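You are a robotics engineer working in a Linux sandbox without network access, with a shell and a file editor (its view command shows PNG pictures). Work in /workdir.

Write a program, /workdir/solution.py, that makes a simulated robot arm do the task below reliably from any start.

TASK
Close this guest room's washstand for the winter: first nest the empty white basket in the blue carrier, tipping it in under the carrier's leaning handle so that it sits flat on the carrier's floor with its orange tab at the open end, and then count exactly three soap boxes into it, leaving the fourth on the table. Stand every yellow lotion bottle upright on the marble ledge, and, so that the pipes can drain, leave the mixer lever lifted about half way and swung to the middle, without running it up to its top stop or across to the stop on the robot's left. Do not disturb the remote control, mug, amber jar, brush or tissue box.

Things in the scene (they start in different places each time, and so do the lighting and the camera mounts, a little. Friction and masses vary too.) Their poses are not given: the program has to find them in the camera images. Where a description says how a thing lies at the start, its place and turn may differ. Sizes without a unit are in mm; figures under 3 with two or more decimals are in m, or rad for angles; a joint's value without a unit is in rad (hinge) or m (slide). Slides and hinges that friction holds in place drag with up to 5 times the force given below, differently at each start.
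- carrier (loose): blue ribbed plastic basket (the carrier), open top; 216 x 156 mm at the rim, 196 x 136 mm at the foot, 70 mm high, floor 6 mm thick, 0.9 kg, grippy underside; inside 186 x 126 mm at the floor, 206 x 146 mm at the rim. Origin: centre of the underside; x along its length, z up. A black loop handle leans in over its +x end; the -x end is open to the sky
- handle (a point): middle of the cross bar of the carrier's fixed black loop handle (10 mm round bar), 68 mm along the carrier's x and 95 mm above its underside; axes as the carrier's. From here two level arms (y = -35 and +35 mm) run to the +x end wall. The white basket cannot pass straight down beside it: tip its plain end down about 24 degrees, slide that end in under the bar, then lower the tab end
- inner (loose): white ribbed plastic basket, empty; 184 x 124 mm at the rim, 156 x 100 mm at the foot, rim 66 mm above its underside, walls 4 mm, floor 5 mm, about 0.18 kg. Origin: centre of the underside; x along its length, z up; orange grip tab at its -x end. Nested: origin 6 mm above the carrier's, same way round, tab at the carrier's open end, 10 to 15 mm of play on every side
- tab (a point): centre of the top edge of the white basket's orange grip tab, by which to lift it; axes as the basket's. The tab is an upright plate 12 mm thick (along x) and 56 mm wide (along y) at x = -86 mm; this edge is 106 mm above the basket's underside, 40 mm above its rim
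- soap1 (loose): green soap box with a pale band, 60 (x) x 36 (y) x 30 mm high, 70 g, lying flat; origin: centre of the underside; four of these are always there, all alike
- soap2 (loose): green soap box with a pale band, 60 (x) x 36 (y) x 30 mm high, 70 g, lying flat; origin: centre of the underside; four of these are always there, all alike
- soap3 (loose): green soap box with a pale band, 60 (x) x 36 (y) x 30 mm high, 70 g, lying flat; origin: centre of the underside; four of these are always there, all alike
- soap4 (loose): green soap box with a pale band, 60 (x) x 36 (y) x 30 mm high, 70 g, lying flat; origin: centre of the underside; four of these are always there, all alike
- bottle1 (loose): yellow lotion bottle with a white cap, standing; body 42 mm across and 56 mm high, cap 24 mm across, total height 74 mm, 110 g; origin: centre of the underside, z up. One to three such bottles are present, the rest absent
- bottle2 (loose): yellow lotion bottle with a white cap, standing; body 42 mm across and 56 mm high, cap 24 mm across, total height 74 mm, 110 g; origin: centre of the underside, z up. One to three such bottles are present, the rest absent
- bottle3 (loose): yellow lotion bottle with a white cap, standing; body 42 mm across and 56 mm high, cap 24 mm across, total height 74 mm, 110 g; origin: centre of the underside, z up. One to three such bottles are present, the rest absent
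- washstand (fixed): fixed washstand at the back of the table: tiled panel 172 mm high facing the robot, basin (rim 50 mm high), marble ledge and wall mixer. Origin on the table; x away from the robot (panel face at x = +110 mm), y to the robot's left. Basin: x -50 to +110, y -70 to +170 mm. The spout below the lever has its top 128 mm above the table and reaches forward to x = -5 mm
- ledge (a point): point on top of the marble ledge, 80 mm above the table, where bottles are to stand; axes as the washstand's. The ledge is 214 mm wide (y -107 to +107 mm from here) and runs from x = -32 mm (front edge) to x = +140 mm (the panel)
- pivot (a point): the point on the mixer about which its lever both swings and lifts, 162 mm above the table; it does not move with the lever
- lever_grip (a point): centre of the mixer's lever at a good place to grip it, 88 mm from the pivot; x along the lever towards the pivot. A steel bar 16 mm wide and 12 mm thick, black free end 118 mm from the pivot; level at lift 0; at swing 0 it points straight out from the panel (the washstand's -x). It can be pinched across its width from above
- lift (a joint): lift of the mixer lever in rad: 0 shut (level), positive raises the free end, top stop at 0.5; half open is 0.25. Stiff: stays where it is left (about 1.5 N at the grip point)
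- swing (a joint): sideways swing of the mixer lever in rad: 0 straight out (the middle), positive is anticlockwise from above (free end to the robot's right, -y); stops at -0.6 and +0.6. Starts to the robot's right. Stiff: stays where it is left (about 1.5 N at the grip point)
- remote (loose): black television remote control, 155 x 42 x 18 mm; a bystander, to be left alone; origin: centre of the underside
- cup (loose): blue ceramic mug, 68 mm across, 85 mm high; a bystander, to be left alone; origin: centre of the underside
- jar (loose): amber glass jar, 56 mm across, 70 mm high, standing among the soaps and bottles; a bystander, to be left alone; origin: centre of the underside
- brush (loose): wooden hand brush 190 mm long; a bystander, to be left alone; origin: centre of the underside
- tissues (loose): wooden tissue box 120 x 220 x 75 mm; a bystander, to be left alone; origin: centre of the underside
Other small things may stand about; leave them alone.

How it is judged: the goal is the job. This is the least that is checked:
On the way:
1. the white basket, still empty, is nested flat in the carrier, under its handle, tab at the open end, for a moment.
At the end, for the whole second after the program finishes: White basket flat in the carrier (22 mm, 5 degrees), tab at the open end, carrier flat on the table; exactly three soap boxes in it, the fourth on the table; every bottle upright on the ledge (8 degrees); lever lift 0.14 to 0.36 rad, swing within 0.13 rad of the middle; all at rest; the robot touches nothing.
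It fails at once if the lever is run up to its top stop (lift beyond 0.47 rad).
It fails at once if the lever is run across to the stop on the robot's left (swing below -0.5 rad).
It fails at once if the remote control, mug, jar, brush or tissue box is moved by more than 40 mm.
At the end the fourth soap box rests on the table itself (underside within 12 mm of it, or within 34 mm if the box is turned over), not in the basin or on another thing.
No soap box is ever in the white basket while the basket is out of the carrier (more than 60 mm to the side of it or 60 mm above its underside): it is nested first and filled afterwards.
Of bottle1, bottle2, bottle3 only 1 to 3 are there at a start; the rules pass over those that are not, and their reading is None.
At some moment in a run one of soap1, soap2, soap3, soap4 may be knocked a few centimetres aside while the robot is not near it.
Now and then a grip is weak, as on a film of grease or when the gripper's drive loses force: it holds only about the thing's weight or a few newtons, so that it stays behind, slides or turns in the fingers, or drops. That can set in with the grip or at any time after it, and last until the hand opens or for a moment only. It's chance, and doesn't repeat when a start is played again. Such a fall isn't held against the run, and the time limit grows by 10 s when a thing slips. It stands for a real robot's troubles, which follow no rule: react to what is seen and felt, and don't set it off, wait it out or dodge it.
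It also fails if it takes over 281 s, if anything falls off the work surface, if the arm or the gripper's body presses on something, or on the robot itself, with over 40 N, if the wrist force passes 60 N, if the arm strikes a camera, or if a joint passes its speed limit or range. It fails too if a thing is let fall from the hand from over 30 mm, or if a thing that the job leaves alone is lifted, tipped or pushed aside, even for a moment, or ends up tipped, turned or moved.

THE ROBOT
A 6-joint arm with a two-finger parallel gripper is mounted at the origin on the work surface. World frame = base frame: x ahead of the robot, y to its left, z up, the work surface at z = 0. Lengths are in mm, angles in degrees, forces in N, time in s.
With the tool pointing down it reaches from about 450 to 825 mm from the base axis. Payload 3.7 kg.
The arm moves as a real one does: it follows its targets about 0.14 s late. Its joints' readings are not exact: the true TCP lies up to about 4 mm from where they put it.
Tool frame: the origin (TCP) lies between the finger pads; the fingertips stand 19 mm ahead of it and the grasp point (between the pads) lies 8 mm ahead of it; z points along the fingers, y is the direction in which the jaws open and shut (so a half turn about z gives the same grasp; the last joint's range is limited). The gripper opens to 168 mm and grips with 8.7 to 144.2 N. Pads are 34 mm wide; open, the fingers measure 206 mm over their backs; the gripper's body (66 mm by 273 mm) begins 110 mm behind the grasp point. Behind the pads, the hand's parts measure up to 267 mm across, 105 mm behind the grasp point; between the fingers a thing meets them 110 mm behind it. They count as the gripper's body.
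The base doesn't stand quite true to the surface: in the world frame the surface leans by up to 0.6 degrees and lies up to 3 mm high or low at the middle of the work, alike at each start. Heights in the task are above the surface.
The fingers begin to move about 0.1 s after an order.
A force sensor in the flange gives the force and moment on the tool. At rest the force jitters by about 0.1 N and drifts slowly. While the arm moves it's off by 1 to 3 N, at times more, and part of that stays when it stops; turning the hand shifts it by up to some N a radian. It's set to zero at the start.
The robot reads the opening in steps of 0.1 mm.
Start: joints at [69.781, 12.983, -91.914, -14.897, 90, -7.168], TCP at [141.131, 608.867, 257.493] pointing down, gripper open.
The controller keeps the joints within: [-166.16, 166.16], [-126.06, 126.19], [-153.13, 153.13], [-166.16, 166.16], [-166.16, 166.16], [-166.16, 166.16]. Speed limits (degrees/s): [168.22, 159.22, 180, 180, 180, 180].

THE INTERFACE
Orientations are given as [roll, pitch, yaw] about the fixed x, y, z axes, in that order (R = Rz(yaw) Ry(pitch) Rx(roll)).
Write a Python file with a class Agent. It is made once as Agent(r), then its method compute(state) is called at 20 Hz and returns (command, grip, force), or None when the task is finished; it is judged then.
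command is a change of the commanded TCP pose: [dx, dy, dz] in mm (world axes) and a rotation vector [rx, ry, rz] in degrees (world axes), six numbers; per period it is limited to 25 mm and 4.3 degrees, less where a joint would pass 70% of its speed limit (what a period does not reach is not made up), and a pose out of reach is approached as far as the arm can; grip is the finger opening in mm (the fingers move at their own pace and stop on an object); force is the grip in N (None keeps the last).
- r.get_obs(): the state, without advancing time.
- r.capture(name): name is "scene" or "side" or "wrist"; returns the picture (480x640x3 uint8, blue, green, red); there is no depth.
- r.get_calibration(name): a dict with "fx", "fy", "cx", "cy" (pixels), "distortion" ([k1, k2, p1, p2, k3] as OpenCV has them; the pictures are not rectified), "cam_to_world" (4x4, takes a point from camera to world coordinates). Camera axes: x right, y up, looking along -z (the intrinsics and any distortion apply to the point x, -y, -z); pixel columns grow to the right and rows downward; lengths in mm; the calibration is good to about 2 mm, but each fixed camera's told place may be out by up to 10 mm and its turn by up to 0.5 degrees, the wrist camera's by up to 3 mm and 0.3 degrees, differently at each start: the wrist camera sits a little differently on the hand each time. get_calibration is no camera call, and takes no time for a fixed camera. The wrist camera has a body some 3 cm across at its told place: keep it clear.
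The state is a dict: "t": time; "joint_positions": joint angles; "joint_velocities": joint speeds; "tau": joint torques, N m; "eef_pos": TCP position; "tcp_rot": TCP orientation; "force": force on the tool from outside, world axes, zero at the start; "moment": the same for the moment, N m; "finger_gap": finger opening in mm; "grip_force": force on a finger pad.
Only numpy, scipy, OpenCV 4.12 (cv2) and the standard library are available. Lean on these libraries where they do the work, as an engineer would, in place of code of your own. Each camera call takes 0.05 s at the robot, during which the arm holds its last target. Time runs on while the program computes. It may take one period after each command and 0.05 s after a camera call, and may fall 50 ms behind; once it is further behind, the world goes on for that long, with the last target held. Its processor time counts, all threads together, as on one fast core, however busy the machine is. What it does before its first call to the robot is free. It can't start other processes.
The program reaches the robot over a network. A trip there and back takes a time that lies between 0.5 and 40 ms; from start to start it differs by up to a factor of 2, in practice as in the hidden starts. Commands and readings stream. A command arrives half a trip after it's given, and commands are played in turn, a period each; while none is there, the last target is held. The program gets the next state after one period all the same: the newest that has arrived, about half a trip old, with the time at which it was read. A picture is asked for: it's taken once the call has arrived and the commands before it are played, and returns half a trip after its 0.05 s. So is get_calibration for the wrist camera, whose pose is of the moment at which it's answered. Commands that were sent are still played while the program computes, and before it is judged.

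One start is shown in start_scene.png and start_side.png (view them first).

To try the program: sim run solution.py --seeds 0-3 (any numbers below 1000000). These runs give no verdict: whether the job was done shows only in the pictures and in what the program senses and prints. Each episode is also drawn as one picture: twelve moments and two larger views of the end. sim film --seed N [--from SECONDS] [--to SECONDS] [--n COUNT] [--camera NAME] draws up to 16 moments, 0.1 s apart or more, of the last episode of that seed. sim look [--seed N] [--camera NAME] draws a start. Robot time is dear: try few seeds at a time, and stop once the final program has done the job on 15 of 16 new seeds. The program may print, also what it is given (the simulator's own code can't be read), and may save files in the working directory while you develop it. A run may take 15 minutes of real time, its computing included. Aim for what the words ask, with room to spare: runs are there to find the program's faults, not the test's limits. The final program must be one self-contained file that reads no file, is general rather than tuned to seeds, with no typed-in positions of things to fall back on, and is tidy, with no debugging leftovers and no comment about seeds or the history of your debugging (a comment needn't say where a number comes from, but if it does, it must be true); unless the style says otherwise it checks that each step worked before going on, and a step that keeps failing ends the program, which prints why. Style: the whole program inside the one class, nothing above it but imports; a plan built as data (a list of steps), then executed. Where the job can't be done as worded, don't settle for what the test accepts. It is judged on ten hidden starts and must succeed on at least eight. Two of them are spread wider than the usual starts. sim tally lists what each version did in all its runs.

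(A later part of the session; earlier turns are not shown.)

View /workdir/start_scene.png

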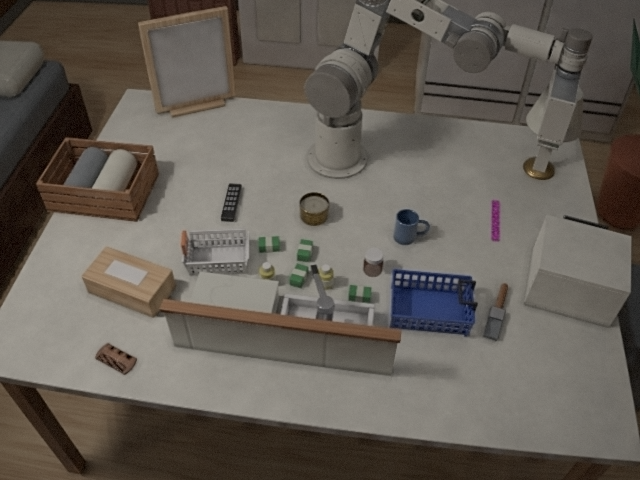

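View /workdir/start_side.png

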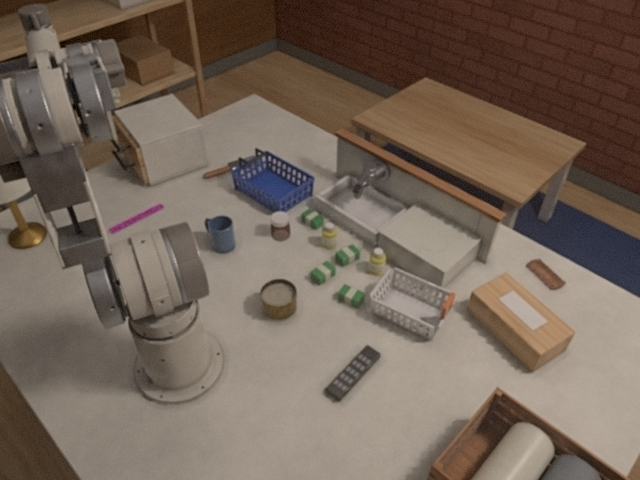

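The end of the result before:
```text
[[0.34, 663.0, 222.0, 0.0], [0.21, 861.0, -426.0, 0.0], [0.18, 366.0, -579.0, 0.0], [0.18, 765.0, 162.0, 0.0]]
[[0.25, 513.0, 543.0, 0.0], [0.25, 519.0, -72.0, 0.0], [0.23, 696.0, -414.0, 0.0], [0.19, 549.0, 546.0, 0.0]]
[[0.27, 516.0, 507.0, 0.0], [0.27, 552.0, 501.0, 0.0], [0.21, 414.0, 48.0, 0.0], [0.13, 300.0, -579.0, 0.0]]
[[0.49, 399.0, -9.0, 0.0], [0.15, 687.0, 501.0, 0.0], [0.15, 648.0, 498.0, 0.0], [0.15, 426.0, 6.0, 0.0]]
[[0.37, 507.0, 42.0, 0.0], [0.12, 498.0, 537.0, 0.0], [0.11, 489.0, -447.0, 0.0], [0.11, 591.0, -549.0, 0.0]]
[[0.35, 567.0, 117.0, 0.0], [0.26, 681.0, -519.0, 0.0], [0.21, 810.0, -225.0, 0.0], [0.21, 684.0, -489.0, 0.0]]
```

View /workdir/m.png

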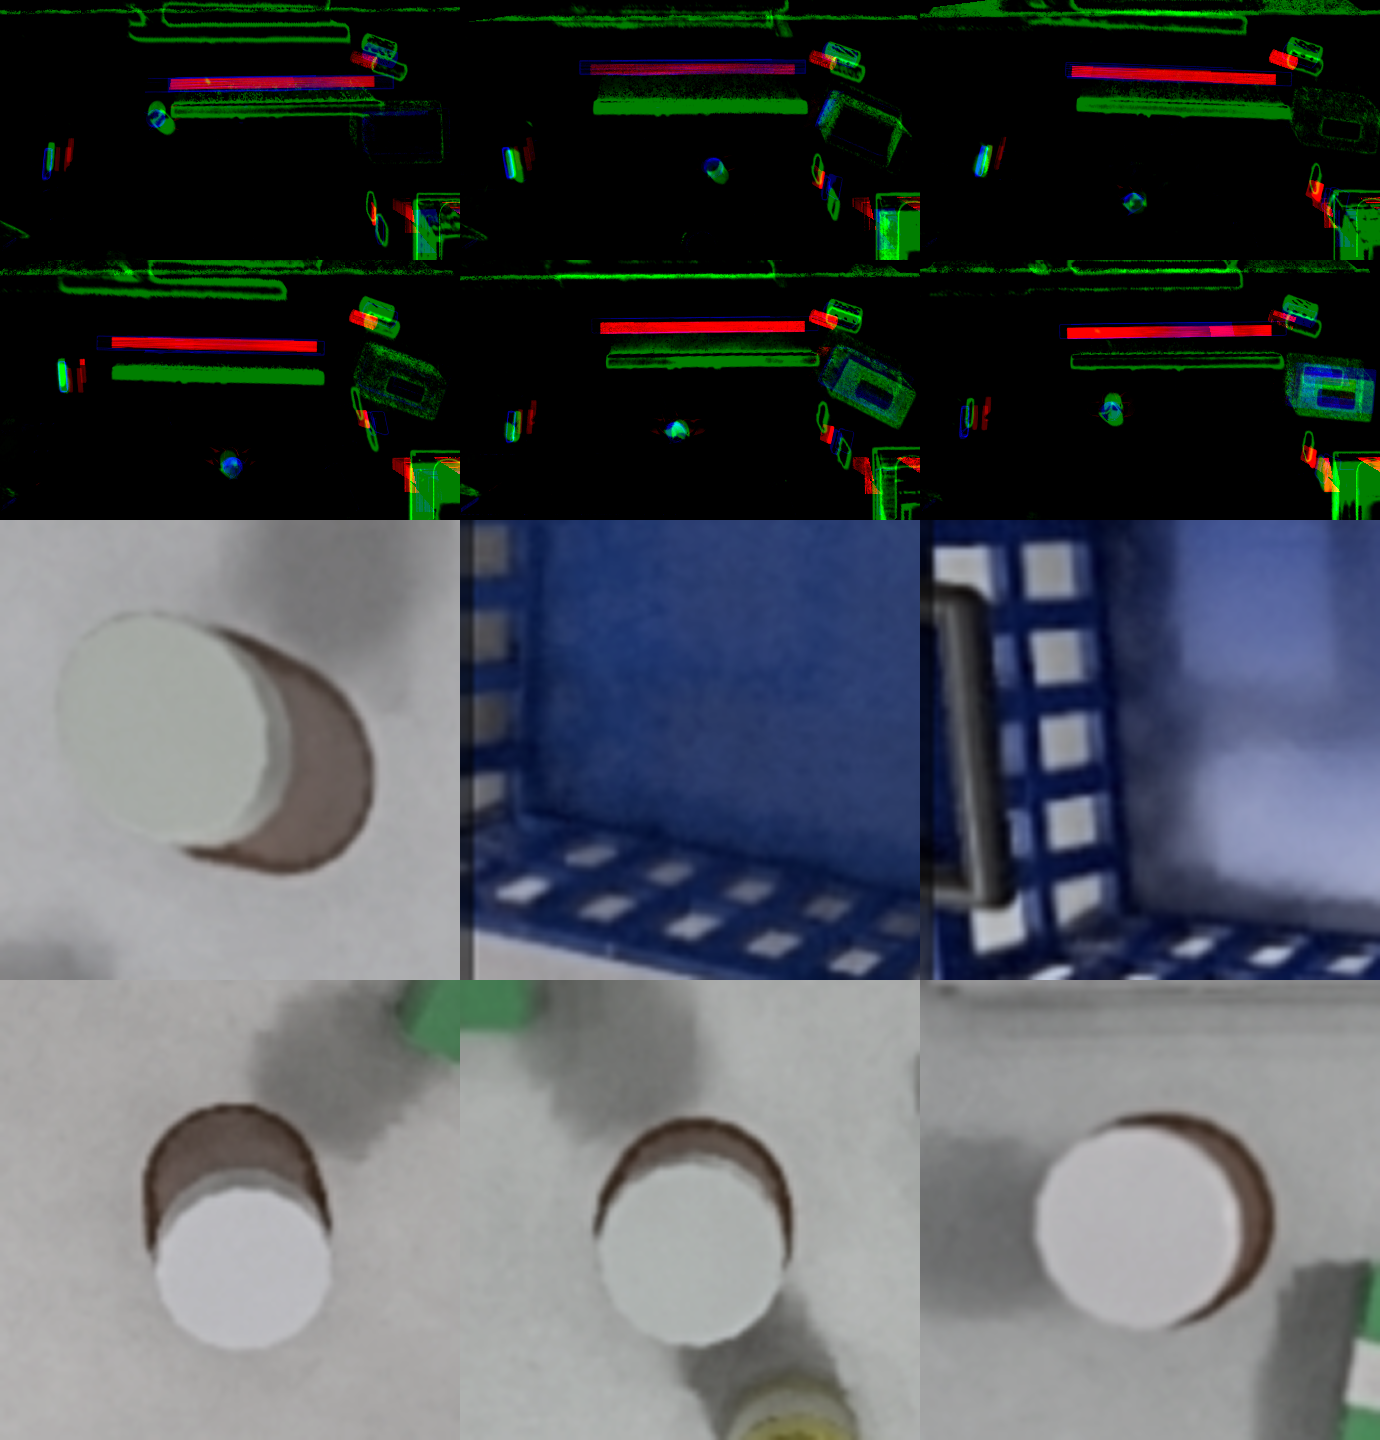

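```bash
cd /workdir; cat > solution.py <<'E'
from itertools import product
from types import SimpleNamespace as Record

import cv2
import numpy as np
from scipy.optimize import least_squares
from scipy.spatial.transform import Rotation


class Agent:
    """Nests the basket, counts soaps into it, shelves the bottles and sets the mixer lever.

    Lengths are in mm and angles in degrees. A pose is (x, y, z, roll, pitch, yaw), a frame is its
    4x4 matrix, and both are relative to the table's surface. The hand's frame has its origin at
    the grasp point, z towards the wrist, x towards the camera and y along the jaws. Whatever takes
    robot time is a generator that yields one command a period.
    """

    class Failed(Exception):
        """An attempt at a step did not work."""

    PERIOD = 0.05
    LAST_START = 262  # s; no attempt is begun later than this
    # The arm: shoulder height, upper arm, forearm, wrist link, wrist to grasp point, side offset.
    SHOULDER, UPPER_ARM, FOREARM, WRIST_LINK, HAND_LENGTH, SIDE = 309.6, 334.6, 325.7, 230.2, 302.4, 78.0
    CRUISE = 220  # height of the grasp point at which the empty hand passes over everything
    # Hand positions from which the wrist camera covers the arm's working area.
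    SWEEP = ((470, 400), (470, 240), (690, 170), (470, 80), (470, -80), (690, -200), (470, -240), (450, -400))
    # Colour classes: hue, hue half-width, saturation where the class begins, is full and ends.
    COLOURS = {"green": (130, 26, 0.07, 0.22, 2), "yellow": (50, 13, 0.12, 0.32, 2),
               "blue": (227, 14, 0.15, 0.35, 2), "brown": (19, 13, 0.15, 0.40, 2),
               "orange": (17, 11, 0.25, 0.45, 2), "amber": (12, 18, 0.07, 0.18, 0.42)}
    # Plan views of the table: x, y of the first cell, cell size, number of cells.
    MAP_ORIGIN, MAP_CELL, MAP_SIZE = np.array([240.0, -690.0]), 3.0, (240, 460)
    # The washstand's parts in its own frame, as described or as measured in pictures.
    PIVOT, LEDGE = (50.0, 50.0, 162.0), (-30.0, -192.0, 80.0)
    RAIL_CENTRE, RAIL_SIZE = (120.0, -49.0, 168.0), (28.0, 568.0, 8.0)
    # The ways a soap box can lie: its length, width and height then.
    SOAP_SIZES = ((60, 36, 30), (60, 30, 36), (36, 30, 60))
    HALF_LIFT = np.degrees(0.25)

    def __init__(self, r):
        self.r = r
        self.models = self.make_models()
        self.state = r.get_obs()
        self.table = np.eye(4)  # the table's surface in the world frame
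        self.sent = self.hand_frame()  # the commanded hand frame, in the world frame
        self.mount = np.linalg.inv(self.sent) @ r.get_calibration("wrist")["cam_to_world"]
        self.mount_error = np.eye(4)
        self.opening, self.grip_force, self.holding = 168.0, 30.0, False
        self.stand = self.lever = self.carrier = self.basket = self.jar = self.clutter = None
        self.things = {"soap": [], "bottle": []}
        self.bottle_count, self.surveyed = 0, False
        self.script = self.execute(self.make_plan())

    def compute(self, state):
        self.state = state
        command = next(self.script, None)
        return None if command is None else (command, self.opening, self.grip_force)

    # ------------------------------------------------------------------ the plan

    def make_plan(self):
        """Each step has an action, a check of what the camera last saw, and a number of tries."""
        def step(name, action, done, tries=4):
            return Record(name=name, action=action, done=done, tries=tries)

        return [
            step("survey the table", self.survey, lambda: self.surveyed, 2),
            step("nest the basket", self.nest_basket, self.is_nested),
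            *[step(f"put soap {n} in the basket", self.add_soap,
                   lambda n=n: self.soaps_counted() >= n, 5) for n in (1, 2, 3)],
            step("leave the fourth soap on the table", self.lower_spare_soap, self.spare_is_on_table),
            *[step(f"stand bottle {n} on the ledge", self.shelve_bottle,
                   lambda n=n: self.bottles_shelved() >= min(n, self.bottle_count), 5) for n in (1, 2, 3)],
            step("set the lever", self.set_lever, self.lever_is_set),
        ]

    def execute(self, plan):
        """Works through the plan, then surveys the table and redoes whatever is not as it should be."""
        while True:
            for step in plan:
                if not (yield from self.carry_out(step)):
                    return
            self.surveyed = False
            if not (yield from self.carry_out(plan[0])):
                return
            if all(step.done() for step in plan):
                self.say("the job is done")
                return

    def carry_out(self, step):
        tries = 0
        while not step.done():
            if tries == step.tries or self.state["t"] > self.LAST_START:
                why = f"{tries} tries failed" if tries == step.tries else "time is up"
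                self.say(f"giving up: cannot {step.name}, {why}")
                return False
            tries += 1
            try:
                yield from step.action()
                self.say(f"{step.name}: {'done' if step.done() else 'not done yet'}")
            except self.Failed as reason:
                self.say(f"{step.name}: {reason}")
                yield from self.withdraw()
        return True

    def require(self, condition, reason):
        if not condition:
            raise self.Failed(reason)

    def say(self, text):
        print(f"{self.state['t']:6.1f} s  {text}")

    # ------------------------------------------------------------------ checks

    def is_nested(self):
        x, y, z, roll, pitch, yaw = self.relative(self.carrier, self.basket)
        return np.hypot(x, y) < 19 and abs(z - 6) < 7 and np.hypot(roll, pitch) < 4 and abs(yaw) < 12

    def soaps_inside(self):
        return [soap for soap in self.things["soap"]
                if np.all(np.abs(self.relative(self.basket, soap.pose)[:3]) < (85, 55, 75))]

    def soaps_outside(self):
        inside = [id(soap) for soap in self.soaps_inside()]
        return [soap for soap in self.things["soap"] if id(soap) not in inside]

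    def soaps_counted(self):
        """Soaps in the basket. A pile may hide one, so then those left outside are counted."""
        inside = self.soaps_inside()
        if any(self.underside(soap) > 30 for soap in inside):
            return max(len(inside), 4 - len(self.soaps_outside()))
        return len(inside)

    def spare_is_on_table(self):
        outside = self.soaps_outside()
        return len(outside) == 1 and self.is_on_table(outside[0])

    def is_on_table(self, thing):
        x, y = self.relative(self.stand, thing.pose)[:2]
        return self.underside(thing) < 10 and not (-50 < x < 110 and -70 < y < 170)

    def is_shelved(self, bottle):
        x, y = self.relative(self.stand, bottle.pose)[:2] - self.LEDGE[:2]
        return bottle.pose[4] == 0 and -14 < x < 130 and abs(y) < 90 and abs(self.underside(bottle) - 80) < 12

    def bottles_shelved(self):
        return sum(self.is_shelved(bottle) for bottle in self.things["bottle"])

    def lever_is_set(self):
        return abs(self.lever[4] - self.HALF_LIFT) < 3.5 and abs(self.lever[5] - self.stand[5]) < 4

    @staticmethod
    def underside(thing):
        return thing.pose[2] - thing.height / 2

    # ------------------------------------------------------------------ looking

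    def survey(self):
        """Sweeps the wrist camera over the table and finds everything anew."""
        first = self.clutter is None
        self.opening = 168.0
        stops, views = sorted(self.SWEEP, key=lambda xy: xy[1], reverse=bool(self.target()[1] > 0)), []
        yield from self.rise(300 if first else self.CRUISE)
        for x, y in stops:
            yield from self.glide((x, y, 320, 0, 0, 0))
            views.append((yield from self.photograph()))
        if first:
            self.calibrate_mount(views)
            self.level_table(self.prepare(views))
        self.prepare(views)
        self.find_washstand(views)
        self.find_carrier(views)
        self.find_lever(views)
        self.find_jar(views)
        self.find_basket(views, anyhow=not first)
        self.things = {kind: self.find_things(views, kind) for kind in self.things}
        self.bottle_count = min(3, max(self.bottle_count, len(self.things["bottle"]), 1))
        self.map_clutter(views)
        self.surveyed = True

    def look(self, centre, height=CRUISE, spread=45):
        """Takes a stereo pair of a spot and brings the soaps and bottles around it up to date."""
        x, y, views = centre[0] - 70, centre[1] - 20, []
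        x = np.clip(x, np.sqrt(max(390 ** 2 - y ** 2, 200 ** 2)), np.sqrt(max(760 ** 2 - y ** 2, 300 ** 2)))
        yield from self.rise(self.CRUISE - 20)
        for side in (-1, 1) if self.target()[1] < y else (1, -1):
            yield from self.glide((x, y + side * spread, height, 0, 0, 0))
            views.append((yield from self.photograph()))
        self.prepare(views)
        for kind, known in self.things.items():
            found = self.find_things(views, kind)
            self.things[kind] = found + [
                old for old in known if not self.is_near(old, centre)
                and all(np.linalg.norm(old.pose[:2] - new.pose[:2]) > 35 for new in found)]
        return views

    @staticmethod
    def is_near(thing, centre):
        return np.all(np.abs(thing.pose[:2] - centre[:2]) < (75, 120))

    def photograph(self):
        yield from self.settle(trim=False)
        image = self.r.capture("wrist")
        return self.make_view(image, self.r.get_calibration("wrist"), self.state["finger_gap"])

    # ------------------------------------------------------------------ the basket

    def nest_basket(self):
        """Carries the basket by its tab, tips its plain end in under the handle and lays it flat."""
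        self.opening = 44.0
        yield from self.inspect_basket()
        if self.is_nested():
            return
        grip = min((self.frame(-86, 0, 83, yaw=turn) for turn in (-90, 90)),
                   key=lambda g: abs(self.wrap(self.pose_of(self.frame(*self.basket) @ g)[5])))

        def hand(nose, height, tip):
            """The hand's pose with the basket tipped, its rim's plain end at x = `nose` in the
            carrier, and the lowest edge of its foot at `height`."""
            foot = nose - 14 * np.cos(np.radians(tip)) - 66 * np.sin(np.radians(tip))
            basket = self.frame(foot, 0, height, pitch=tip) @ self.frame(-78)
            return self.pose_of(self.frame(*self.carrier) @ basket @ grip)

        way_in = [hand(54, 25, 27), hand(72, 20, 27), hand(88, 17, 22), hand(92, 16, 10), hand(92, 15, 0)]
        x, y, z = self.apply(self.frame(*self.relative(self.carrier, self.basket)), (92, 0, 66))
        under_handle = 60 < x < 110 and abs(y) < 40 and z < 92
        yield from self.pick(self.pose_of(self.frame(*self.basket) @ grip), 44, (6, 20), 60)
        if under_handle:
            way_in = way_in[3:]
        else:
            load = self.apply(np.linalg.inv(grip), self.grid(range(-90, 91, 20), range(-60, 61, 20), [0]))
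            yield from self.carry(hand(54, 112, 0), load, 195, skip=self.basket)
            yield from self.glide(hand(54, 80, 27), speed=200)
            yield from self.settle()
        self.require((yield from self.feel(*way_in, speed=55, limit=9)) is None, "the basket caught on the carrier")
        yield from self.feel(hand(92, 0, 0), speed=15, limit=4)
        yield from self.release(36)
        yield from self.inspect_nest()

    def inspect_basket(self):
        """A close look at the basket; if it is not where it was last seen, the table is surveyed."""
        try:
            views = yield from self.look(self.apply(self.frame(*self.basket), (-40, 0, 0)), 240, 55)
            self.find_basket(views, anyhow=True)
        except self.Failed:
            yield from self.survey()
            views = yield from self.look(self.apply(self.frame(*self.basket), (-40, 0, 0)), 240, 55)
            self.find_basket(views, anyhow=True)

    def inspect_nest(self):
        views = yield from self.look(self.apply(self.frame(*self.carrier), (-25, 0, 0)), 240, 55)
        self.carrier = self.best_fit(views, "carrier", [self.carrier], (9, 9, 0, 0, 0, 5), 0.3)
        self.find_basket(views, anyhow=True)

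    # ------------------------------------------------------------------ soaps and bottles

    def add_soap(self):
        """Puts one more soap in the basket. The first two are laid crosswise and pushed to the far
        end, which leaves the fingers room to lay the third flat, lengthwise, at the tab end."""
        if len(self.things["soap"]) < 4 and not self.surveyed_just_now():
            yield from self.survey()
        soap, grip = yield from self.choose(self.soaps_outside)
        if not grip.direct:
            yield from self.move_aside(soap, grip)
            return
        place, push = self.place_in_basket(soap, grip)
        yield from self.transfer(soap, grip, place)
        if push > 0:
            yield from self.push_soap(place, soap, push)
        yield from self.inspect_nest()

    def place_in_basket(self, soap, grip):
        """Where the soap is to lie, and how far it is then to be pushed."""
        basket = self.frame(*self.basket[:2], 6, yaw=self.basket[5])
        others = [self.apply(np.linalg.inv(basket) @ self.frame(*s.pose), self.box(s.size))
                  for s in self.soaps_inside()]
        edge = min([74] + [corners[:, 0].min() for corners in others])
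        z, half = 5 + soap.height / 2, soap.size[1] / 2
        crosswise = min(5, edge - half - 28)
        options = [((crosswise, 0, z, 90), edge - half - crosswise)] if len(others) < 2 and crosswise > -14 else []
        options.append((((edge - 74) / 2, 0, z, 0), 0))
        spots = list(product(range(-45, 46, 5), (0, -8, 8, -20, 20), (0, 90)))
        options += [((x, y, z, yaw), 0) for x, y, yaw in spots]
        pile = np.vstack(others or [np.zeros((1, 3))])
        spots.sort(key=lambda spot: np.linalg.norm(pile[:, :2].mean(axis=0) - spot[:2]))
        options += [((x, y, pile[:, 2].max() + z, yaw), 0) for x, y, yaw in spots]
        obstacles = self.obstacles(soap)
        points = np.vstack([self.outline(soap), self.apply(grip.held, self.hand_points(2 * half + 8))])
        for (x, y, z, yaw), push in options:
            place = basket @ self.frame(x, y, z, yaw=yaw)
            if self.clearance(self.apply(place, points), obstacles, clutter=False) > 1.5:
                places = [place @ self.frame(yaw=turn) for turn in (0, 180)]
                return min(places, key=lambda p: self.turning(grip.pose, self.pose_of(p @ grip.held))), push
        raise self.Failed("no room in the basket")

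    def push_soap(self, place, soap, distance):
        """Lifts the fingers over the soap, shuts them and pushes it towards the handle."""
        start = self.frame(*place[:2, 3], 0, yaw=self.basket[5])
        behind, yaw = -soap.size[1] / 2 - 19, self.target()[5]

        def hand(x, z):
            return (*self.apply(start, (x, 0, 11 + 11 + z)), 0, 0, yaw)

        yield from self.glide((*self.target()[:2], 22 + soap.height + 8, 0, 0, yaw), speed=150)
        self.opening = 1.0
        yield from self.glide(hand(behind - 5, soap.height + 8), speed=100)
        yield from self.settle()
        if (yield from self.feel(hand(behind - 5, 9), speed=45, limit=5)) is None:
            yield from self.feel(hand(behind + distance, 9), speed=45, limit=7)
            back = self.apply(np.linalg.inv(start), self.target()[:3])[0] - 4
            yield from self.glide(hand(back, 12), speed=60)

    def lower_spare_soap(self):
        if len(self.soaps_outside()) != 1:
            yield from self.survey()
        self.require(len(self.soaps_outside()) == 1, "there is not exactly one soap outside the basket")
        if not self.spare_is_on_table():
            yield from self.move_aside(*(yield from self.choose(self.soaps_outside)))

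    def shelve_bottle(self):
        if len(self.things["bottle"]) < self.bottle_count:
            yield from self.survey()
        bottle, grip = yield from self.choose(lambda: [b for b in self.things["bottle"] if not self.is_shelved(b)])
        place = self.place_on_ledge(bottle, grip) if grip.direct else None
        if place is None:
            yield from self.move_aside(bottle, grip)
            return
        yield from self.transfer(bottle, grip, place)
        yield from self.look(self.apply(self.frame(*self.stand), self.LEDGE), 270)

    def place_on_ledge(self, bottle, grip):
        """A free place near the ledge's marked point, with the bottle upright."""
        obstacles, ledge = self.obstacles(bottle), self.frame(*self.stand) @ self.frame(*self.LEDGE)
        hand = self.hand_points(grip.opening)
        taken = [b.pose[:2] for b in self.things["bottle"] if b is not bottle]
        for x, y in product((12, 45, 80), (-62, 0, 62, -31, 31)):
            places = [ledge @ self.frame(x, y, 28, yaw=yaw) for yaw in range(0, 360, 15)]
            if any(np.linalg.norm(places[0][:2, 3] - other) < 54 for other in taken):
                continue
            scores = [min(self.room(place @ grip.held, hand, obstacles), 15)
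                      - self.turning(grip.pose, self.pose_of(place @ grip.held)) / 60 for place in places]
            if max(scores) > 5:
                return places[np.argmax(scores)]
        return None

    def choose(self, candidates):
        """Looks closely at the candidate that is easiest to take; returns it with its best grip."""
        def easiest(things):
            options = [(thing, self.best_grip(thing)) for thing in things]
            return max(options, key=lambda o: o[1].score + 20 * (o[1].room > 3 and not self.is_on_table(o[0])))

        self.require(candidates(), "there is nothing left to take")
        centre = easiest(candidates())[0].pose
        self.opening = 56.0
        yield from self.look(centre)
        near = [thing for thing in candidates() if self.is_near(thing, centre)]
        self.require(near, "it is no longer where it was")
        thing, grip = easiest(near)
        self.require(grip.room > 0.5, "there is no room for the fingers")
        return thing, grip

    def grips(self, thing):
        """Ways to take a thing: hand frame in the thing's, width between the jaws, a penalty, and
        whether it can go straight to its place with that grip."""
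        if thing.kind == "soap":
            length, width, height = thing.size
            z = height / 2 - 9
            return ([(self.frame(x, 0, z, yaw=yaw), width, abs(x) / 5, True)
                     for x in (0, -8, 8) for yaw in (0, 180)]
                    + [(self.frame(0, 0, z, yaw=yaw), length, 7, False) for yaw in (90, 270)])
        if thing.pose[4] == 0:
            return [(self.frame(0, 0, 6, yaw=yaw), 42, 0, True) for yaw in range(0, 360, 10)]
        # A lying bottle is taken with the hand leaning towards its cap; the hand then leans the other way.
        centre = self.frame(pitch=-90) @ self.frame(z=5)
        return [(centre @ self.frame(pitch=lean, yaw=0) @ self.frame(yaw=yaw), 42,
                 abs(lean - 45) / 10 + 3 * (lean == 0), lean > 0) for lean in (45, 35, 0) for yaw in (0, 180)]

    def best_grip(self, thing, skip=None):
        obstacles, options = self.obstacles(skip or thing), []
        for held, width, penalty, direct in self.grips(thing):
            hand = self.frame(*thing.pose) @ held
            pose = self.pose_of(hand)
            for play in (8, 4):
                room = min(self.room(hand, self.hand_points(width + 2 * play), obstacles), 1.5 * play)
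                score = room - penalty * (room > 2) - 10 * (room <= 2) - self.turning(np.r_[pose[:5], 0], pose) / 90
                options.append(Record(pose=pose, held=held, width=width, opening=width + 2 * play,
                                      direct=direct, room=room, score=score))
                if room > 6:
                    break
        return max(options, key=lambda grip: grip.score)

    def move_aside(self, thing, grip):
        """Sets a thing that lies awkwardly down on the nearest free spot where it is easy to take."""
        obstacles, hand = self.obstacles(thing), self.hand_points(grip.opening)
        offsets = sorted(product(range(-240, 241, 30), repeat=2), key=np.linalg.norm)
        for offset, turn in product(offsets, (0, 90, -90, 45, -45, 180)):
            pose = np.r_[thing.pose[:2] + offset, thing.height / 2, thing.pose[3:5], thing.pose[5] + turn]
            moved, place = Record(**{**vars(thing), "pose": pose}), self.frame(*pose)
            if (450 < np.hypot(*pose[:2]) < 700 and self.is_on_table(moved)
                    and self.relative(self.stand, pose)[0] < 0
                    and all(np.linalg.norm(pose[:2] - b[:2]) > 130 for b in (self.carrier, self.basket))
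                    and self.clearance(self.apply(place, self.outline(moved)), obstacles) > 15
                    and self.room(place @ grip.held, hand, obstacles) > 8):
                again = self.best_grip(moved, thing)
                if again.direct and again.room > 8:
                    yield from self.transfer(thing, grip, place)
                    yield from self.look(pose)
                    return
        raise self.Failed(f"no free spot for the {thing.kind}")

    def transfer(self, thing, grip, place):
        """Takes a thing, carries it over and lets go once it is felt to stand."""
        goal = self.pose_of(place @ grip.held)
        yield from self.pick(grip.pose, grip.opening, (grip.width - 12, grip.width + 5), 35)
        self.things[thing.kind] = [other for other in self.things[thing.kind] if other is not thing]
        load = self.apply(np.linalg.inv(grip.held), self.outline(thing))
        yield from self.carry(goal, load, 165)
        yield from self.settle()
        if (yield from self.feel(goal + (0, 0, 7, 0, 0, 0), speed=60, limit=5)) is None:
            yield from self.feel(goal - (0, 0, 7, 0, 0, 0), speed=15, limit=3)
        yield from self.release(grip.width + 8)

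    # ------------------------------------------------------------------ the lever

    def set_lever(self):
        """Pinches the lever, swings it to the middle and lifts it half way, following its arc."""
        self.opening = 46.0
        yield from self.inspect_lever()
        if self.lever_is_set():
            return
        start, grip = self.lever, self.frame(-88, 0, -2)
        goal = np.r_[start[:4], self.HALF_LIFT, self.stand[5]]
        arc = [self.pose_of(self.frame(*pose) @ grip) for pose in np.linspace(start, goal, 9)]
        yield from self.pick(arc[0], 46, (8, 24), 18)
        self.require((yield from self.feel(*arc[1:], speed=25, limit=28)) is None, "the lever resists")
        yield from self.release(46)
        yield from self.inspect_lever()

    def inspect_lever(self):
        self.find_lever((yield from self.look(self.apply(self.frame(*self.lever), (-60, 0, 0)), 270, 70)))

    # ------------------------------------------------------------------ the hand

    def pick(self, pose, opening, widths, force):
        """Comes down on a grip pose from above and shuts the fingers on something of known width."""
        self.opening = float(opening)
        yield from self.rise(self.CRUISE - 20)
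        yield from self.glide((*pose[:2], max(self.CRUISE, pose[2] + 55), *pose[3:]))
        yield from self.glide(pose + (0, 0, 65 if pose[2] < 140 else 40, 0, 0, 0), speed=230, limit=14)
        yield from self.settle()
        touched = yield from self.feel(pose, speed=60, limit=6)
        self.require(touched is None or touched[2] < pose[2] + 5, "the fingers met something on the way down")
        self.opening, self.grip_force = 0.0, force
        yield from self.wait_for_fingers()
        self.holding = True
        self.require(widths[0] < self.state["finger_gap"] < widths[1], "the fingers did not close on it properly")

    def carry(self, goal, load, height, skip=None):
        """Lifts what is held and brings it over the goal, going round the lever if need be."""
        start = self.target()
        start[2] = max(start[2] + 30, height)
        end = np.r_[goal[:2], max(goal[2] + (0 if skip is not None else 45), height), goal[3:]]
        start[5], end[5] = self.unwound(start), self.unwound(end)
        obstacles = self.obstacles(skip)
        points = np.vstack([load, self.hand_points(self.state["finger_gap"])])

        def room(path):
            return min(self.clearance(self.apply(self.frame(*pose), points), obstacles, clutter=False, above=120)
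                       for a, b in zip(path, path[1:]) for pose in np.linspace(a, b, 12))

        paths = [[start, end]]
        for back in (40, 80, 120, 160):
            shift = np.r_[self.frame(*self.stand)[:3, 0] * -back, 0, 0, 0]
            paths.append([start, 0.85 * start + 0.15 * end + shift, 0.2 * start + 0.8 * end + shift, end])
        need = min(25, room([start, start]) - 2, room([end, end]) - 2)
        over = [start, start + (0, 0, 85, 0, 0, 0), end + (0, 0, 85, 0, 0, 0), end]
        path = next((p for p in paths if all(np.hypot(*q[:2]) > 370 for q in p) and room(p) > need), over)
        yield from self.glide(start, speed=200)
        yield from self.glide(*path[1:], speed=300)

    def release(self, opening):
        self.holding, self.opening = False, float(opening)
        yield from self.wait_for_fingers()

    def withdraw(self):
        """After a failure: lowers whatever is still held until it rests, lets go and rises."""
        held, self.holding = self.holding and self.state["finger_gap"] > 4, False
        if held:
            yield from self.feel((*self.target()[:2], 18, *self.target()[3:]), speed=40, limit=4)
            yield from self.release(self.state["finger_gap"] + 16)
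        yield from self.follow([(*self.target()[:2], max(self.target()[2], self.CRUISE), *self.target()[3:])], 150, np.inf)

    def wait_for_fingers(self):
        gaps = []
        while len(gaps) < 7 or (abs(gaps[-1] - gaps[-3]) > 0.25 and len(gaps) < 40):
            yield np.zeros(6)
            gaps.append(self.state["finger_gap"])

    # ------------------------------------------------------------------ arm motion

    def hand_frame(self):
        """Where the hand is, in the world frame."""
        return self.frame(*self.state["eef_pos"], *self.state["tcp_rot"]) @ self.frame(z=8, roll=180)

    def target(self):
        return self.pose_of(np.linalg.inv(self.table) @ self.sent)

    def command_to(self, T):
        """The command that changes the target to hand frame T of the world frame."""
        before, self.sent = self.sent, T
        turn = Rotation.from_matrix(T[:3, :3] @ before[:3, :3].T).as_rotvec(degrees=True)
        return np.r_[self.apply(T, (0, 0, 8)) - self.apply(before, (0, 0, 8)), turn]

    def follow(self, poses, speed, limit):
        """Runs through the poses on a smoothed path. If the force changes by more than `limit`,
        stops and returns the pose where that happened."""
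        path = np.array([self.target(), *poses], float)
        path[:, 5] = [self.unwound(pose) for pose in path]
        legs = np.diff(path, axis=0)
        times = np.maximum(np.linalg.norm(legs[:, :3], axis=1) / speed,
                           np.maximum(np.linalg.norm(legs[:, 3:5], axis=1) / min(speed / 2.5, 40),
                                      np.abs(legs[:, 5]) / min(speed / 2, 75)))
        times = np.r_[0, np.cumsum(times + 1e-6)]
        kernel = np.hanning(int(np.clip(speed / 40, 3, 9)) + 2)[1:-1]
        ticks = np.arange(2 - len(kernel), times[-1] / self.PERIOD + len(kernel)) * self.PERIOD
        track = [np.convolve(np.interp(ticks, times, axis), kernel / kernel.sum(), "valid") for axis in path.T]
        yield np.zeros(6)
        tare = self.state["force"].copy()
        for pose in [*np.transpose(track), *[path[-1]] * (3 if speed < 100 else 0)]:
            yield self.command_to(self.table @ self.frame(*pose))
            if self.holding and self.state["finger_gap"] < 4:
                self.holding = False
                raise self.Failed("it slipped out of the fingers")
            if np.linalg.norm(self.state["force"] - tare) > limit:
                here = self.hand_frame()
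                yield self.command_to(here)
                return self.pose_of(np.linalg.inv(self.table) @ here)
        return None

    def glide(self, *poses, speed=380, limit=25):
        self.require((yield from self.follow(poses, speed, limit)) is None, "the hand bumped into something")

    def feel(self, *poses, speed, limit):
        return (yield from self.follow(poses, speed, limit))

    def rise(self, height):
        here = self.target()
        if here[2] < height - 1:
            yield from self.glide((*here[:2], height, *here[3:]), speed=230)

    def settle(self, trim=True):
        """Waits for the arm to stand still, then takes out what is left between it and its target."""
        for tick in range(20):
            yield np.zeros(6)
            if tick >= 4 and np.abs(self.state["joint_velocities"]).max() < 0.8:
                break
        goal = self.sent
        if np.linalg.norm(self.hand_frame()[:3, 3] - goal[:3, 3]) > (0.8 if trim else 4):
            self.sent = self.hand_frame()
            yield self.command_to(goal)
            yield from [np.zeros(6)] * 5

    def unwound(self, pose):
        """The pose's yaw as the last joint reaches it: within half a turn of the arm's heading."""
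        heading = self.heading(pose)
        return heading + self.wrap(pose[5] - heading)

    def heading(self, point):
        reach = max(np.hypot(*point[:2]), self.SIDE)
        return np.degrees(np.arctan2(point[1], point[0]) - np.arcsin(self.SIDE / reach))

    def turning(self, start, end):
        """How far the hand turns between two poses; a lot if the last joint cannot get there."""
        beyond = abs(self.unwound(end) - self.heading(end)) > 152
        return abs(self.unwound(end) - self.unwound(start)) + 9999 * beyond

    # ------------------------------------------------------------------ room to move

    def obstacles(self, skip=None):
        """Everything known as upright prisms: x, y, yaw, half length, half width, radius, top."""
        def on(pose, *parts):
            T = self.frame(*pose[:2], yaw=pose[5])
            return [(*self.apply(T, (x, y, 0))[:2], pose[5], hx, hy, 0, top) for x, y, hx, hy, top in parts]

        def walls(x, y, outer, inner, top):
            (a, b), (c, d) = outer, inner
            return [part for s in (-1, 1) for part in ((x + s * (a + c) / 2, y, (a - c) / 2, b, top),
                                                       (x, y + s * (b + d) / 2, a, (b - d) / 2, top))]

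        prisms = on(self.stand, (120, -49, 15, 286, 174), (24, -192, 86, 107, 80), (52, 50, 58, 24, 150),
                    (50, 50, 20, 20, 172), *walls(30, 50, (80, 120), (64, 104), 50))
        prisms += on(self.lever, (-59, 0, 60, 10, 171 + 118 * np.sin(np.radians(self.lever[4]))))
        prisms += on(self.carrier, (88, 0, 25, 40, 101), *walls(0, 0, (108, 78), (93, 63), 70))
        prisms.append((*self.jar[:2], 0, 0, 0, 29, 70))
        if skip is not self.basket:
            z = self.basket[2]
            prisms += on(self.basket, (-86, 0, 6, 28, z + 106), *walls(0, 0, (92, 62), (76, 48), z + 66))
        for thing in self.things["soap"] + self.things["bottle"]:
            x, y, z, _, lying, yaw = thing.pose
            if thing is skip:
                continue
            if thing.kind == "soap":
                prisms.append((x, y, yaw, thing.size[0] / 2, thing.size[1] / 2, 0, z + thing.height / 2))
            else:
                prisms += on(thing.pose, (9, 0, 37, 21, z + 21)) if lying else [(x, y, 0, 0, 0, 21, z + 46)]
        return np.array(prisms, float)

    def clearance(self, points, obstacles, clutter=True, above=0):
        """The least distance from the points to the obstacles that stand higher than `above`."""
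        x, y, yaw, half_length, half_width, radius, top = obstacles[obstacles[:, 6] > above].T
        dx, dy = points[:, :1] - x, points[:, 1:2] - y
        cos, sin = np.cos(np.radians(yaw)), np.sin(np.radians(yaw))
        u, v = np.abs(cos * dx + sin * dy) - half_length, np.abs(cos * dy - sin * dx) - half_width
        beside = np.hypot(np.maximum(u, 0), np.maximum(v, 0)) + np.minimum(np.maximum(u, v), 0) - radius
        over = points[:, 2:] - top
        least = np.where(over > 0, np.hypot(np.maximum(beside, 0), over), np.maximum(beside, over)).min()
        low = points[points[:, 2] < 90]
        if clutter and len(low):
            cells = (low[None, :, :2] - self.MAP_ORIGIN) / self.MAP_CELL
            least = min(least, self.sample(self.clutter, cells).min())
        return least

    def room(self, hand, points, obstacles):
        """Clearance of the hand and the arm's wrist at a hand frame; negative if out of reach."""
        wrist = self.apply(hand, (0, 0, self.HAND_LENGTH))
        heading = np.radians(self.heading(wrist))
        ahead, left = np.array([np.cos(heading), np.sin(heading), 0]), np.array([-np.sin(heading), np.cos(heading), 0])
        link = np.cross(left, hand[:3, 2])
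        if np.linalg.norm(link) < 0.4:
            return -99.0
        link /= np.linalg.norm(link)
        joint = wrist - self.WRIST_LINK * link
        span = np.hypot(joint @ ahead, joint[2] - self.SHOULDER)
        if (not 158 < span < self.UPPER_ARM + self.FOREARM - 15 or joint[2] < 190
                or joint @ ahead < 150 or hand[:3, 0] @ link < np.cos(np.radians(155))):
            return -99.0
        arm = np.linspace(wrist, joint, 6) - (0, 0, 70)
        return self.clearance(np.vstack([self.apply(hand, points), arm]), obstacles)

    def hand_points(self, gap):
        """Points on the fingers, the gripper's body and the camera, in the hand's frame."""
        sides = [side * (gap / 2 + depth) for side in (-1, 1) for depth in (0, 10, 19)]
        return np.vstack([self.grid((-17, 0, 17), sides, (-11, 30, 70)),
                          self.grid((-34, -11, 11, 34), np.linspace(-137, 137, 21), (104,)),
                          self.grid((-34, 34), np.linspace(-137, 137, 9), (150, 200)),
                          self.box((40, 40, 40), self.mount[:3, 3])])

    def outline(self, thing):
        """Points on a soap's or bottle's surface, in its own frame."""
        if thing.kind == "bottle":
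            return np.vstack([self.rings(21, -28, 28), self.rings(12, 46)])
        return self.grid(*[np.linspace(-s / 2, s / 2, n) for s, n in zip(thing.size, (7, 5, 2))])

    def map_clutter(self, views):
        """Distance to whatever else stands on the table: dark or coloured patches that no model explains."""
        odd = (self.plan_view(views, "odd", 10, 1) > 0.8).astype(np.uint8)
        known = [(self.carrier, (250, 190, 0), (0, 0, 0)), (self.basket, (240, 140, 0), (-20, 0, 0)),
                 (self.jar, (76, 76, 0), (0, 0, 0)), (self.stand, (420, 900, 0), (120, -49, 0))]
        for pose, size, centre in known:
            corners = self.apply(self.frame(*pose), self.box(size, centre))[:, :2]
            cv2.fillConvexPoly(odd, cv2.convexHull(((corners - self.MAP_ORIGIN) / self.MAP_CELL).astype(np.int32)), 0)
        odd = cv2.morphologyEx(odd, cv2.MORPH_OPEN, np.ones((4, 4), np.uint8))
        self.clutter = (cv2.distanceTransform(1 - odd, cv2.DIST_L2, 5) - 1) * self.MAP_CELL

    # ------------------------------------------------------------------ finding things

    def level_table(self, views):
        """Fits the table's surface to the heights at which things of known height are seen."""
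        self.find_washstand(views)
        self.find_carrier(views)
        ledge = self.pose_of(self.frame(*self.stand) @ self.frame(*self.LEDGE))
        feet = [(*t.pose[:2], self.underside(t)) for t in self.find_things(views, "soap")]
        for model, pose in (("carrier", self.carrier), ("ledge", ledge)):
            seen, quality = self.fit(views, self.models[model], pose, (6, 6, 8, 0, 0, 2))
            feet += [(*seen[:2], seen[2] - pose[2])] * int(quality > 0.4)
        feet = np.array([foot for foot in feet if abs(foot[2]) < 14]).reshape(-1, 3)
        rows = np.vstack([np.c_[feet[:, :2] - (550, 0), np.ones(len(feet))], np.diag([70, 70, 0.1])])
        slope_x, slope_y, z = np.linalg.lstsq(rows, np.r_[feet[:, 2], 0, 0, 0], rcond=None)[0]
        self.table = self.table @ self.frame(z=z - 550 * slope_x, roll=np.degrees(slope_y), pitch=-np.degrees(slope_x))

    def find_washstand(self, views):
        """The washstand is found by the wooden rail along the top of its panel."""
        _, x, y, yaw = self.peaks(self.plan_view(views, "brown", 170), [self.box(self.RAIL_SIZE)],
                                  np.arange(-40, 41, 2.0), 1, 0)[0]
        guess = self.frame(x, y, yaw=yaw) @ self.frame(*np.negative(self.RAIL_CENTRE[:2]))
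        self.stand = self.best_fit(views, "washstand", [self.pose_of(guess)], (9, 9, 0, 0, 0, 2), 0.4, (14, 9, 6, 2))

    def find_lever(self, views):
        """The lever's pose has its origin at the pivot, the lift as pitch and the swing in its yaw."""
        pivot = self.apply(self.frame(*self.stand), self.PIVOT)
        guesses = [(*pivot, 0, lift, self.stand[5] + swing) for swing in range(-34, 37, 2) for lift in range(0, 29, 3)]
        tip = self.box((14, 10, 0), (-106, 0, 7))
        tips = np.array([self.apply(self.frame(*guess), tip) for guess in guesses])
        total = count = 0
        for view in views:
            pixels = self.project(view, tips)
            seen = self.sample(view.valid, pixels).astype(float)
            total += (self.sample(self.channel(view, "dark"), pixels) * seen).sum(axis=1)
            count += seen.sum(axis=1)
        darkest = np.argsort((total - 2.5) / (count + 1))[-3:]
        self.lever = self.best_fit(views, "lever", [guesses[i] for i in darkest], (3, 3, 0, 0, 5, 5), 0.35)

    def find_carrier(self, views):
        """Finds the blue rim, then the end at which the black handle bar is."""
        _, x, y, yaw = self.peaks(self.plan_view(views, "blue", 60), [self.box((216, 156, 0))],
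                                  np.arange(0, 180, 6.0), 1, 0)[0]
        guesses = [(x, y, 0, 0, 0, yaw)] + ([] if self.carrier is None else [self.carrier])
        pose = self.best_fit(views, "carrier", guesses, (9, 9, 0, 0, 0, 5), 0.35, (14, 8, 4, 2))
        blackness = []
        for end in (68, -68):
            bar = self.apply(self.frame(*pose), self.grid([end], range(-30, 31, 5), [95]))[None]
            colours = np.vstack([self.sample(v.hsv, pixels)[self.sample(v.valid, pixels) > 0]
                                 for v in views for pixels in [self.project(v, bar)]])
            blackness.append(np.mean((colours[:, 1] < 0.35) & (colours[:, 2] < 0.7)))
        pose[5] += 180 * np.argmax(blackness)
        self.carrier = pose

    def find_basket(self, views, anyhow):
        """Finds the orange tab, then the side of it on which the rim lies. With `anyhow` the basket
        need not stand level on the table."""
        places = [(*peak, z) for z in ((3, 45) if anyhow else (0,)) for peak in
                  self.peaks(self.plan_view(views, "orange", z + 100, 2), [self.box((12, 56, 0))],
                             np.arange(0, 180, 10.0), 4, 40)]
        tabs = [self.fit(views, self.models["tab"], (x, y, z, 0, 0, yaw), (9, 9, 20 * anyhow, 0, 0, 9))
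                for score, x, y, yaw, z in places if score > 0.15]
        tabs = [self.frame(*pose) for pose, _ in sorted(tabs, key=lambda f: -f[1])[:2]]
        self.require(tabs, "cannot make out the basket's tab")
        guesses = [self.pose_of(tab @ self.frame(yaw=turn) @ self.frame(86)) for tab in tabs for turn in (0, 180)]
        self.basket = self.best_fit(views, "basket", guesses, (4, 4, 3 * anyhow, 0, 0, 4), 0.3, (6, 4, 3, 2))

    def find_jar(self, views):
        places = self.peaks(self.plan_view(views, "amber", 10, 3), [self.rings(28, 0)], [0], 6, 30)
        self.jar = self.best_fit(views, "jar", [(x, y, 0, 0, 0, 0) for _, x, y, _ in places],
                                 (12, 12, 0, 0, 0, 0), 0.27, (12, 8, 4, 2))

    def find_things(self, views, kind):
        """All soaps or all bottles in the views, whichever way they lie, with poses at their centres."""
        if kind == "soap":
            colour, yaws, top = "green", np.arange(0, 180, 12.0), 30
            footprint = [self.box((20, 36, 0), (x, 0, 0)) for x in (-20, 20)]
        else:
            colour, yaws, top, footprint = "yellow", [0], 42, [self.rings(21, 0)]
        places = [(*peak, floor) for floor in (4, 80) for peak in
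                  self.peaks(self.plan_view(views, colour, floor + top, 2), footprint, yaws, 6, 28)]
        things = []
        for score, x, y, yaw, floor in sorted(places, reverse=True):
            if score > 0.2 and not any(self.overlaps(kind, (x, y, floor + top), yaw, other) for other in things):
                thing = self.identify(views, kind, x, y, floor, yaw)
                if thing and not any(self.overlaps(kind, thing.pose[:3], thing.pose[5], other) for other in things):
                    things.append(thing)
        return things[:4 if kind == "soap" else 3]

    def overlaps(self, kind, centre, yaw, other):
        if kind == "bottle":
            return np.linalg.norm(centre[:2] - other.pose[:2]) < 36
        axis = self.apply(self.frame(*centre, yaw=yaw), self.grid((-20, 0, 20), [0], [0]))
        local = np.abs(self.apply(np.linalg.inv(self.frame(*other.pose)), axis))
        return np.all(local[:, :2] < np.array(other.size[:2]) / 2 + 6, axis=1).any()

    def identify(self, views, kind, x, y, floor, yaw):
        """Fits the usual way of lying first, and the other ways only if that fits poorly."""
        if kind == "soap":
            ways = [(size, size[2], 0, yaw) for size in self.SOAP_SIZES] + [(self.SOAP_SIZES[2], 60, 0, yaw + 90)]
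        else:
            ways = [("bottle", 56, 0, 0)] + [("bottle", 42, 90, turn) for turn in range(0, 360, 45)]
        best = None
        for model, height, pitch, turn in ways:
            sigma = (6, 6, 8, 0, 0, 15 if kind == "soap" or pitch else 0)
            pose, quality = self.fit(views, self.models[model], (x, y, floor + height / 2, 0, pitch, turn), sigma, (10, 6, 3, 2))
            quality -= 0.04 * (best is not None)
            if best is None or quality > best.quality:
                best = Record(kind=kind, pose=pose, size=model, height=height, quality=quality)
            if best.quality > 0.55 and model == ways[0][0] and not pitch:
                break
        return best if best.quality > 0.3 and self.underside(best) > -15 else None

    # ------------------------------------------------------------------ model fitting

    def make_models(self):
        """Each model is a list of convex parts: corner points and the channel they show up in."""
        carrier = [self.box(size, (0, 0, z)) for size, z in
                   (((216, 146, 0), 70), ((206, 156, 0), 70), ((196, 136, 0), 0))]
        tab = self.box((12, 56, 44), (0, 0, 84))
        rim = np.vstack([self.box(size, (0, 0, 66)) for size in ((184, 112, 0), (168, 124, 0))])
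        models = {
            "carrier": [(np.vstack(carrier), "blue")],
            "tab": [(tab, "orange")],
            "basket": [(tab - (86, 0, 0), "orange"), (rim, "any")],
            "washstand": [(self.box(self.RAIL_SIZE, self.RAIL_CENTRE), "brown")],
            "ledge": [(self.box((172, 214, 0), (54, 0, 0)), "any")],
            "lever": [(self.box((24, 18, 14), (-106, 0, 0)), "dark"), (self.rings(20, 6), "any")],
            "jar": [(self.rings(28, 0, 58), "amber"), (self.rings(26, 70), "any")],
            "bottle": [(self.rings(21, -28, 28), "yellow"), (self.rings(12, 46), "any")]}
        models.update({size: [(self.box(size), "green")] for size in self.SOAP_SIZES})
        return models

    def best_fit(self, views, model, guesses, sigma, least, reaches=(8, 5, 3, 2)):
        pose, quality = max((self.fit(views, self.models[model], guess, sigma, reaches) for guess in guesses),
                            key=lambda f: f[1])
        self.require(quality > least, f"cannot make out the {model}")
        return pose

E
python3 - <<'E'
p=open('/workdir/p1.py').read()
def sec(a,b): return p[p.index(a):p.index(b)]
s=open('/workdir/solution.py').read()
s=s.replace(" and not self.surveyed_just_now()","")
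s+=sec('    def fit(','    def calibrate_mount')+sec('    def match_outline','    def fit(')
c=sec('    def calibrate_mount','    def plan_view')
c=c[:c.index('        half, to_camera')]+'''        half, to_camera = views[0].gap / 2, np.linalg.inv(self.mount)
        pads = [self.grid((-17, 17), (side * half, side * (half + 10)), (-8, 53)) for side in (-1, 1)]
        backs = [self.grid((16,), (side * (half + 10), side * (half + 19)), (-11, 98)) for side in (-1, 1)]
'''+c[c.index('        fingers = ['):]
s+=c+sec('    def plan_view','    # ------------------------------------------------------------------ finding')
s+=sec('    # ------------------------------------------------------------------ pictures','    def mask_hand')
s+='''    def prepare(self, views):
        """Places the views over the table with the camera's true mount and blanks the gripper out."""
        for view in views:
            told = np.linalg.inv(self.table) @ view.camera
            self.aim(view, told @ self.mount_error)
            hand = told @ np.linalg.inv(self.mount)
            fingers = [self.box((40, 26, 124), (0, side * (view.gap / 2 + 10), 48)) for side in (-1, 1)]
            for corners in fingers + [self.box((58, 280, 4), (0, 0, 107))]:
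                hull = cv2.convexHull(self.project(view, self.apply(hand, corners)).astype(np.int32))
                cv2.fillConvexPoly(view.valid, hull, 0)
            view.valid[355:] = 0
        return views

'''
g=sec('    # ------------------------------------------------------------------ geometry','    def make_models')
g=g.replace('''    @staticmethod
    def apply(''','''    def relative(self, base, pose):
        return self.pose_of(np.linalg.inv(self.frame(*base)) @ self.frame(*pose))

    @staticmethod
    def apply(''')
s+=g.rstrip()+'\n'
s=s.replace('centre, half, low, high = self','centre, half, low, high, end = self').replace("0, 1) * (value > 0.2))","0, 1)\n                          * np.clip((end - saturation) / 0.06, 0, 1) * (value > 0.2))")
s=s.replace('''calibration, gap=None):
        """A rectified, white-balanced picture; `gap` is the finger opening in a wrist picture."""''','''calibration, gap):
        """A rectified, white-balanced wrist picture, taken with the fingers `gap` apart."""''').replace("        self.aim(view, view.camera)\n","")
open('/workdir/solution.py','w').write(s)
E
cat > t.py <<'E'
from u import *
import time,sys
from solution import *
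np.set_printoptions(precision=1,suppress=True,linewidth=200,legacy='1.25')
class R:
    def __init__(s,st,c): s.st,s.c=st,c
    def get_obs(s): return s.st
    def get_calibration(s,n): return s.c
def draw(a,view,items,s=1):
    im=(cv2.cvtColor(view.hsv,cv2.COLOR_HSV2BGR)*160).clip(0,255).astype('uint8')
    im[view.valid==0]//=2
    im=cv2.resize(im,None,fx=s,fy=s,interpolation=cv2.INTER_CUBIC)
    for parts,p in items:
        for c,n in parts:
            h=cv2.convexHull((((a.project(view,a.apply(a.frame(*p),c))+.5)*s-.5)*16).clip(-1e6,1e6).astype('i4'))
            cv2.polylines(im,[h],True,(0,0,255),1,cv2.LINE_AA,4)
    return im
def items(a):
    return [(a.models[m],p) for m,p in [('washstand',a.stand),('lever',a.lever),('carrier',a.carrier),('basket',a.basket),('jar',a.jar)] if p is not None]+[(a.models[t.size],t.pose) for k in a.things.values() for t in k]
def setup(k):
    v,l=load(k);a=Agent(R(v[2][3],v[2][2]))
    W=[a.make_view(x[1],x[2],168) for x in v[3:] if x[0]=='wrist'][:7]
    a.calibrate_mount(W);a.level_table(a.prepare(W));a.prepare(W)
    return a,W
E
cat > a.py <<'E'
from t import *
ims=[]
of=Agent.fit
def fit(s,*A,**K):
    r=of(s,*A,**K);s.qs.append(round(r[1],2));return r
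Agent.fit=fit;Agent.qs=[]
for k in range(7,13):
    t=time.time();a,W=setup(k);print(k,a.pose_of(a.table).round(2).tolist(),a.pose_of(a.mount_error),time.time()-t)
    for f,n in [(a.find_washstand,'stand'),(a.find_lever,'lever'),(a.find_carrier,'carrier'),(lambda W:a.find_basket(W,False),'basket'),(a.find_jar,'jar')]:
        t=time.time();a.qs=[]
        try: f(W)
        except a.Failed as e: print(e,a.qs);continue
        print(' ',n,getattr(a,n),a.qs,round(time.time()-t,2))
    S=a.frame(*a.stand);Si=np.linalg.inv(S);p=a.stand
    print('  rail',[a.fit(W,[(a.box((28,1,8),(120,y,168)),'brown')],p,(1,9,0,0,0,0))[0][1].round(1)-p[1].round(1) for y in (235,-333)],end='')
    hub,q=a.fit(W,[(a.rings(20,0),'any')],[*a.apply(S,[52,50,170]),0,0,0],(9,9,9,0,0,0));print('  hub',a.apply(Si,hub[:3]),end='')
    led,q=a.fit(W,a.models['ledge'],[*a.apply(S,a.LEDGE),0,0,p[5]],(9,9,9,0,0,0));print('  ledge',a.apply(Si,led[:3]))
    t=time.time();a.things={k:a.find_things(W,k) for k in a.things};print(time.time()-t)
    if a.basket is None: continue
    a.map_clutter(W)
    for th in a.things['soap']+a.things['bottle']:
        t=time.time();g=a.best_grip(th);print('  ',th.size,th.pose,round(th.quality,2),'grip',g.pose[5].round(),g.opening,g.direct,round(g.room,1),round(time.time()-t,2))
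    ims+=[draw(a,W[i],items(a))[:360] for i in (0,6)]+[cv2.resize(np.dstack([(a.clutter*4).clip(0,255).astype('uint8').T[::-1,::-1]]*3),(640,360))]
cv2.imwrite('m.png',tile(ims,3))
E
python3 a.py
```

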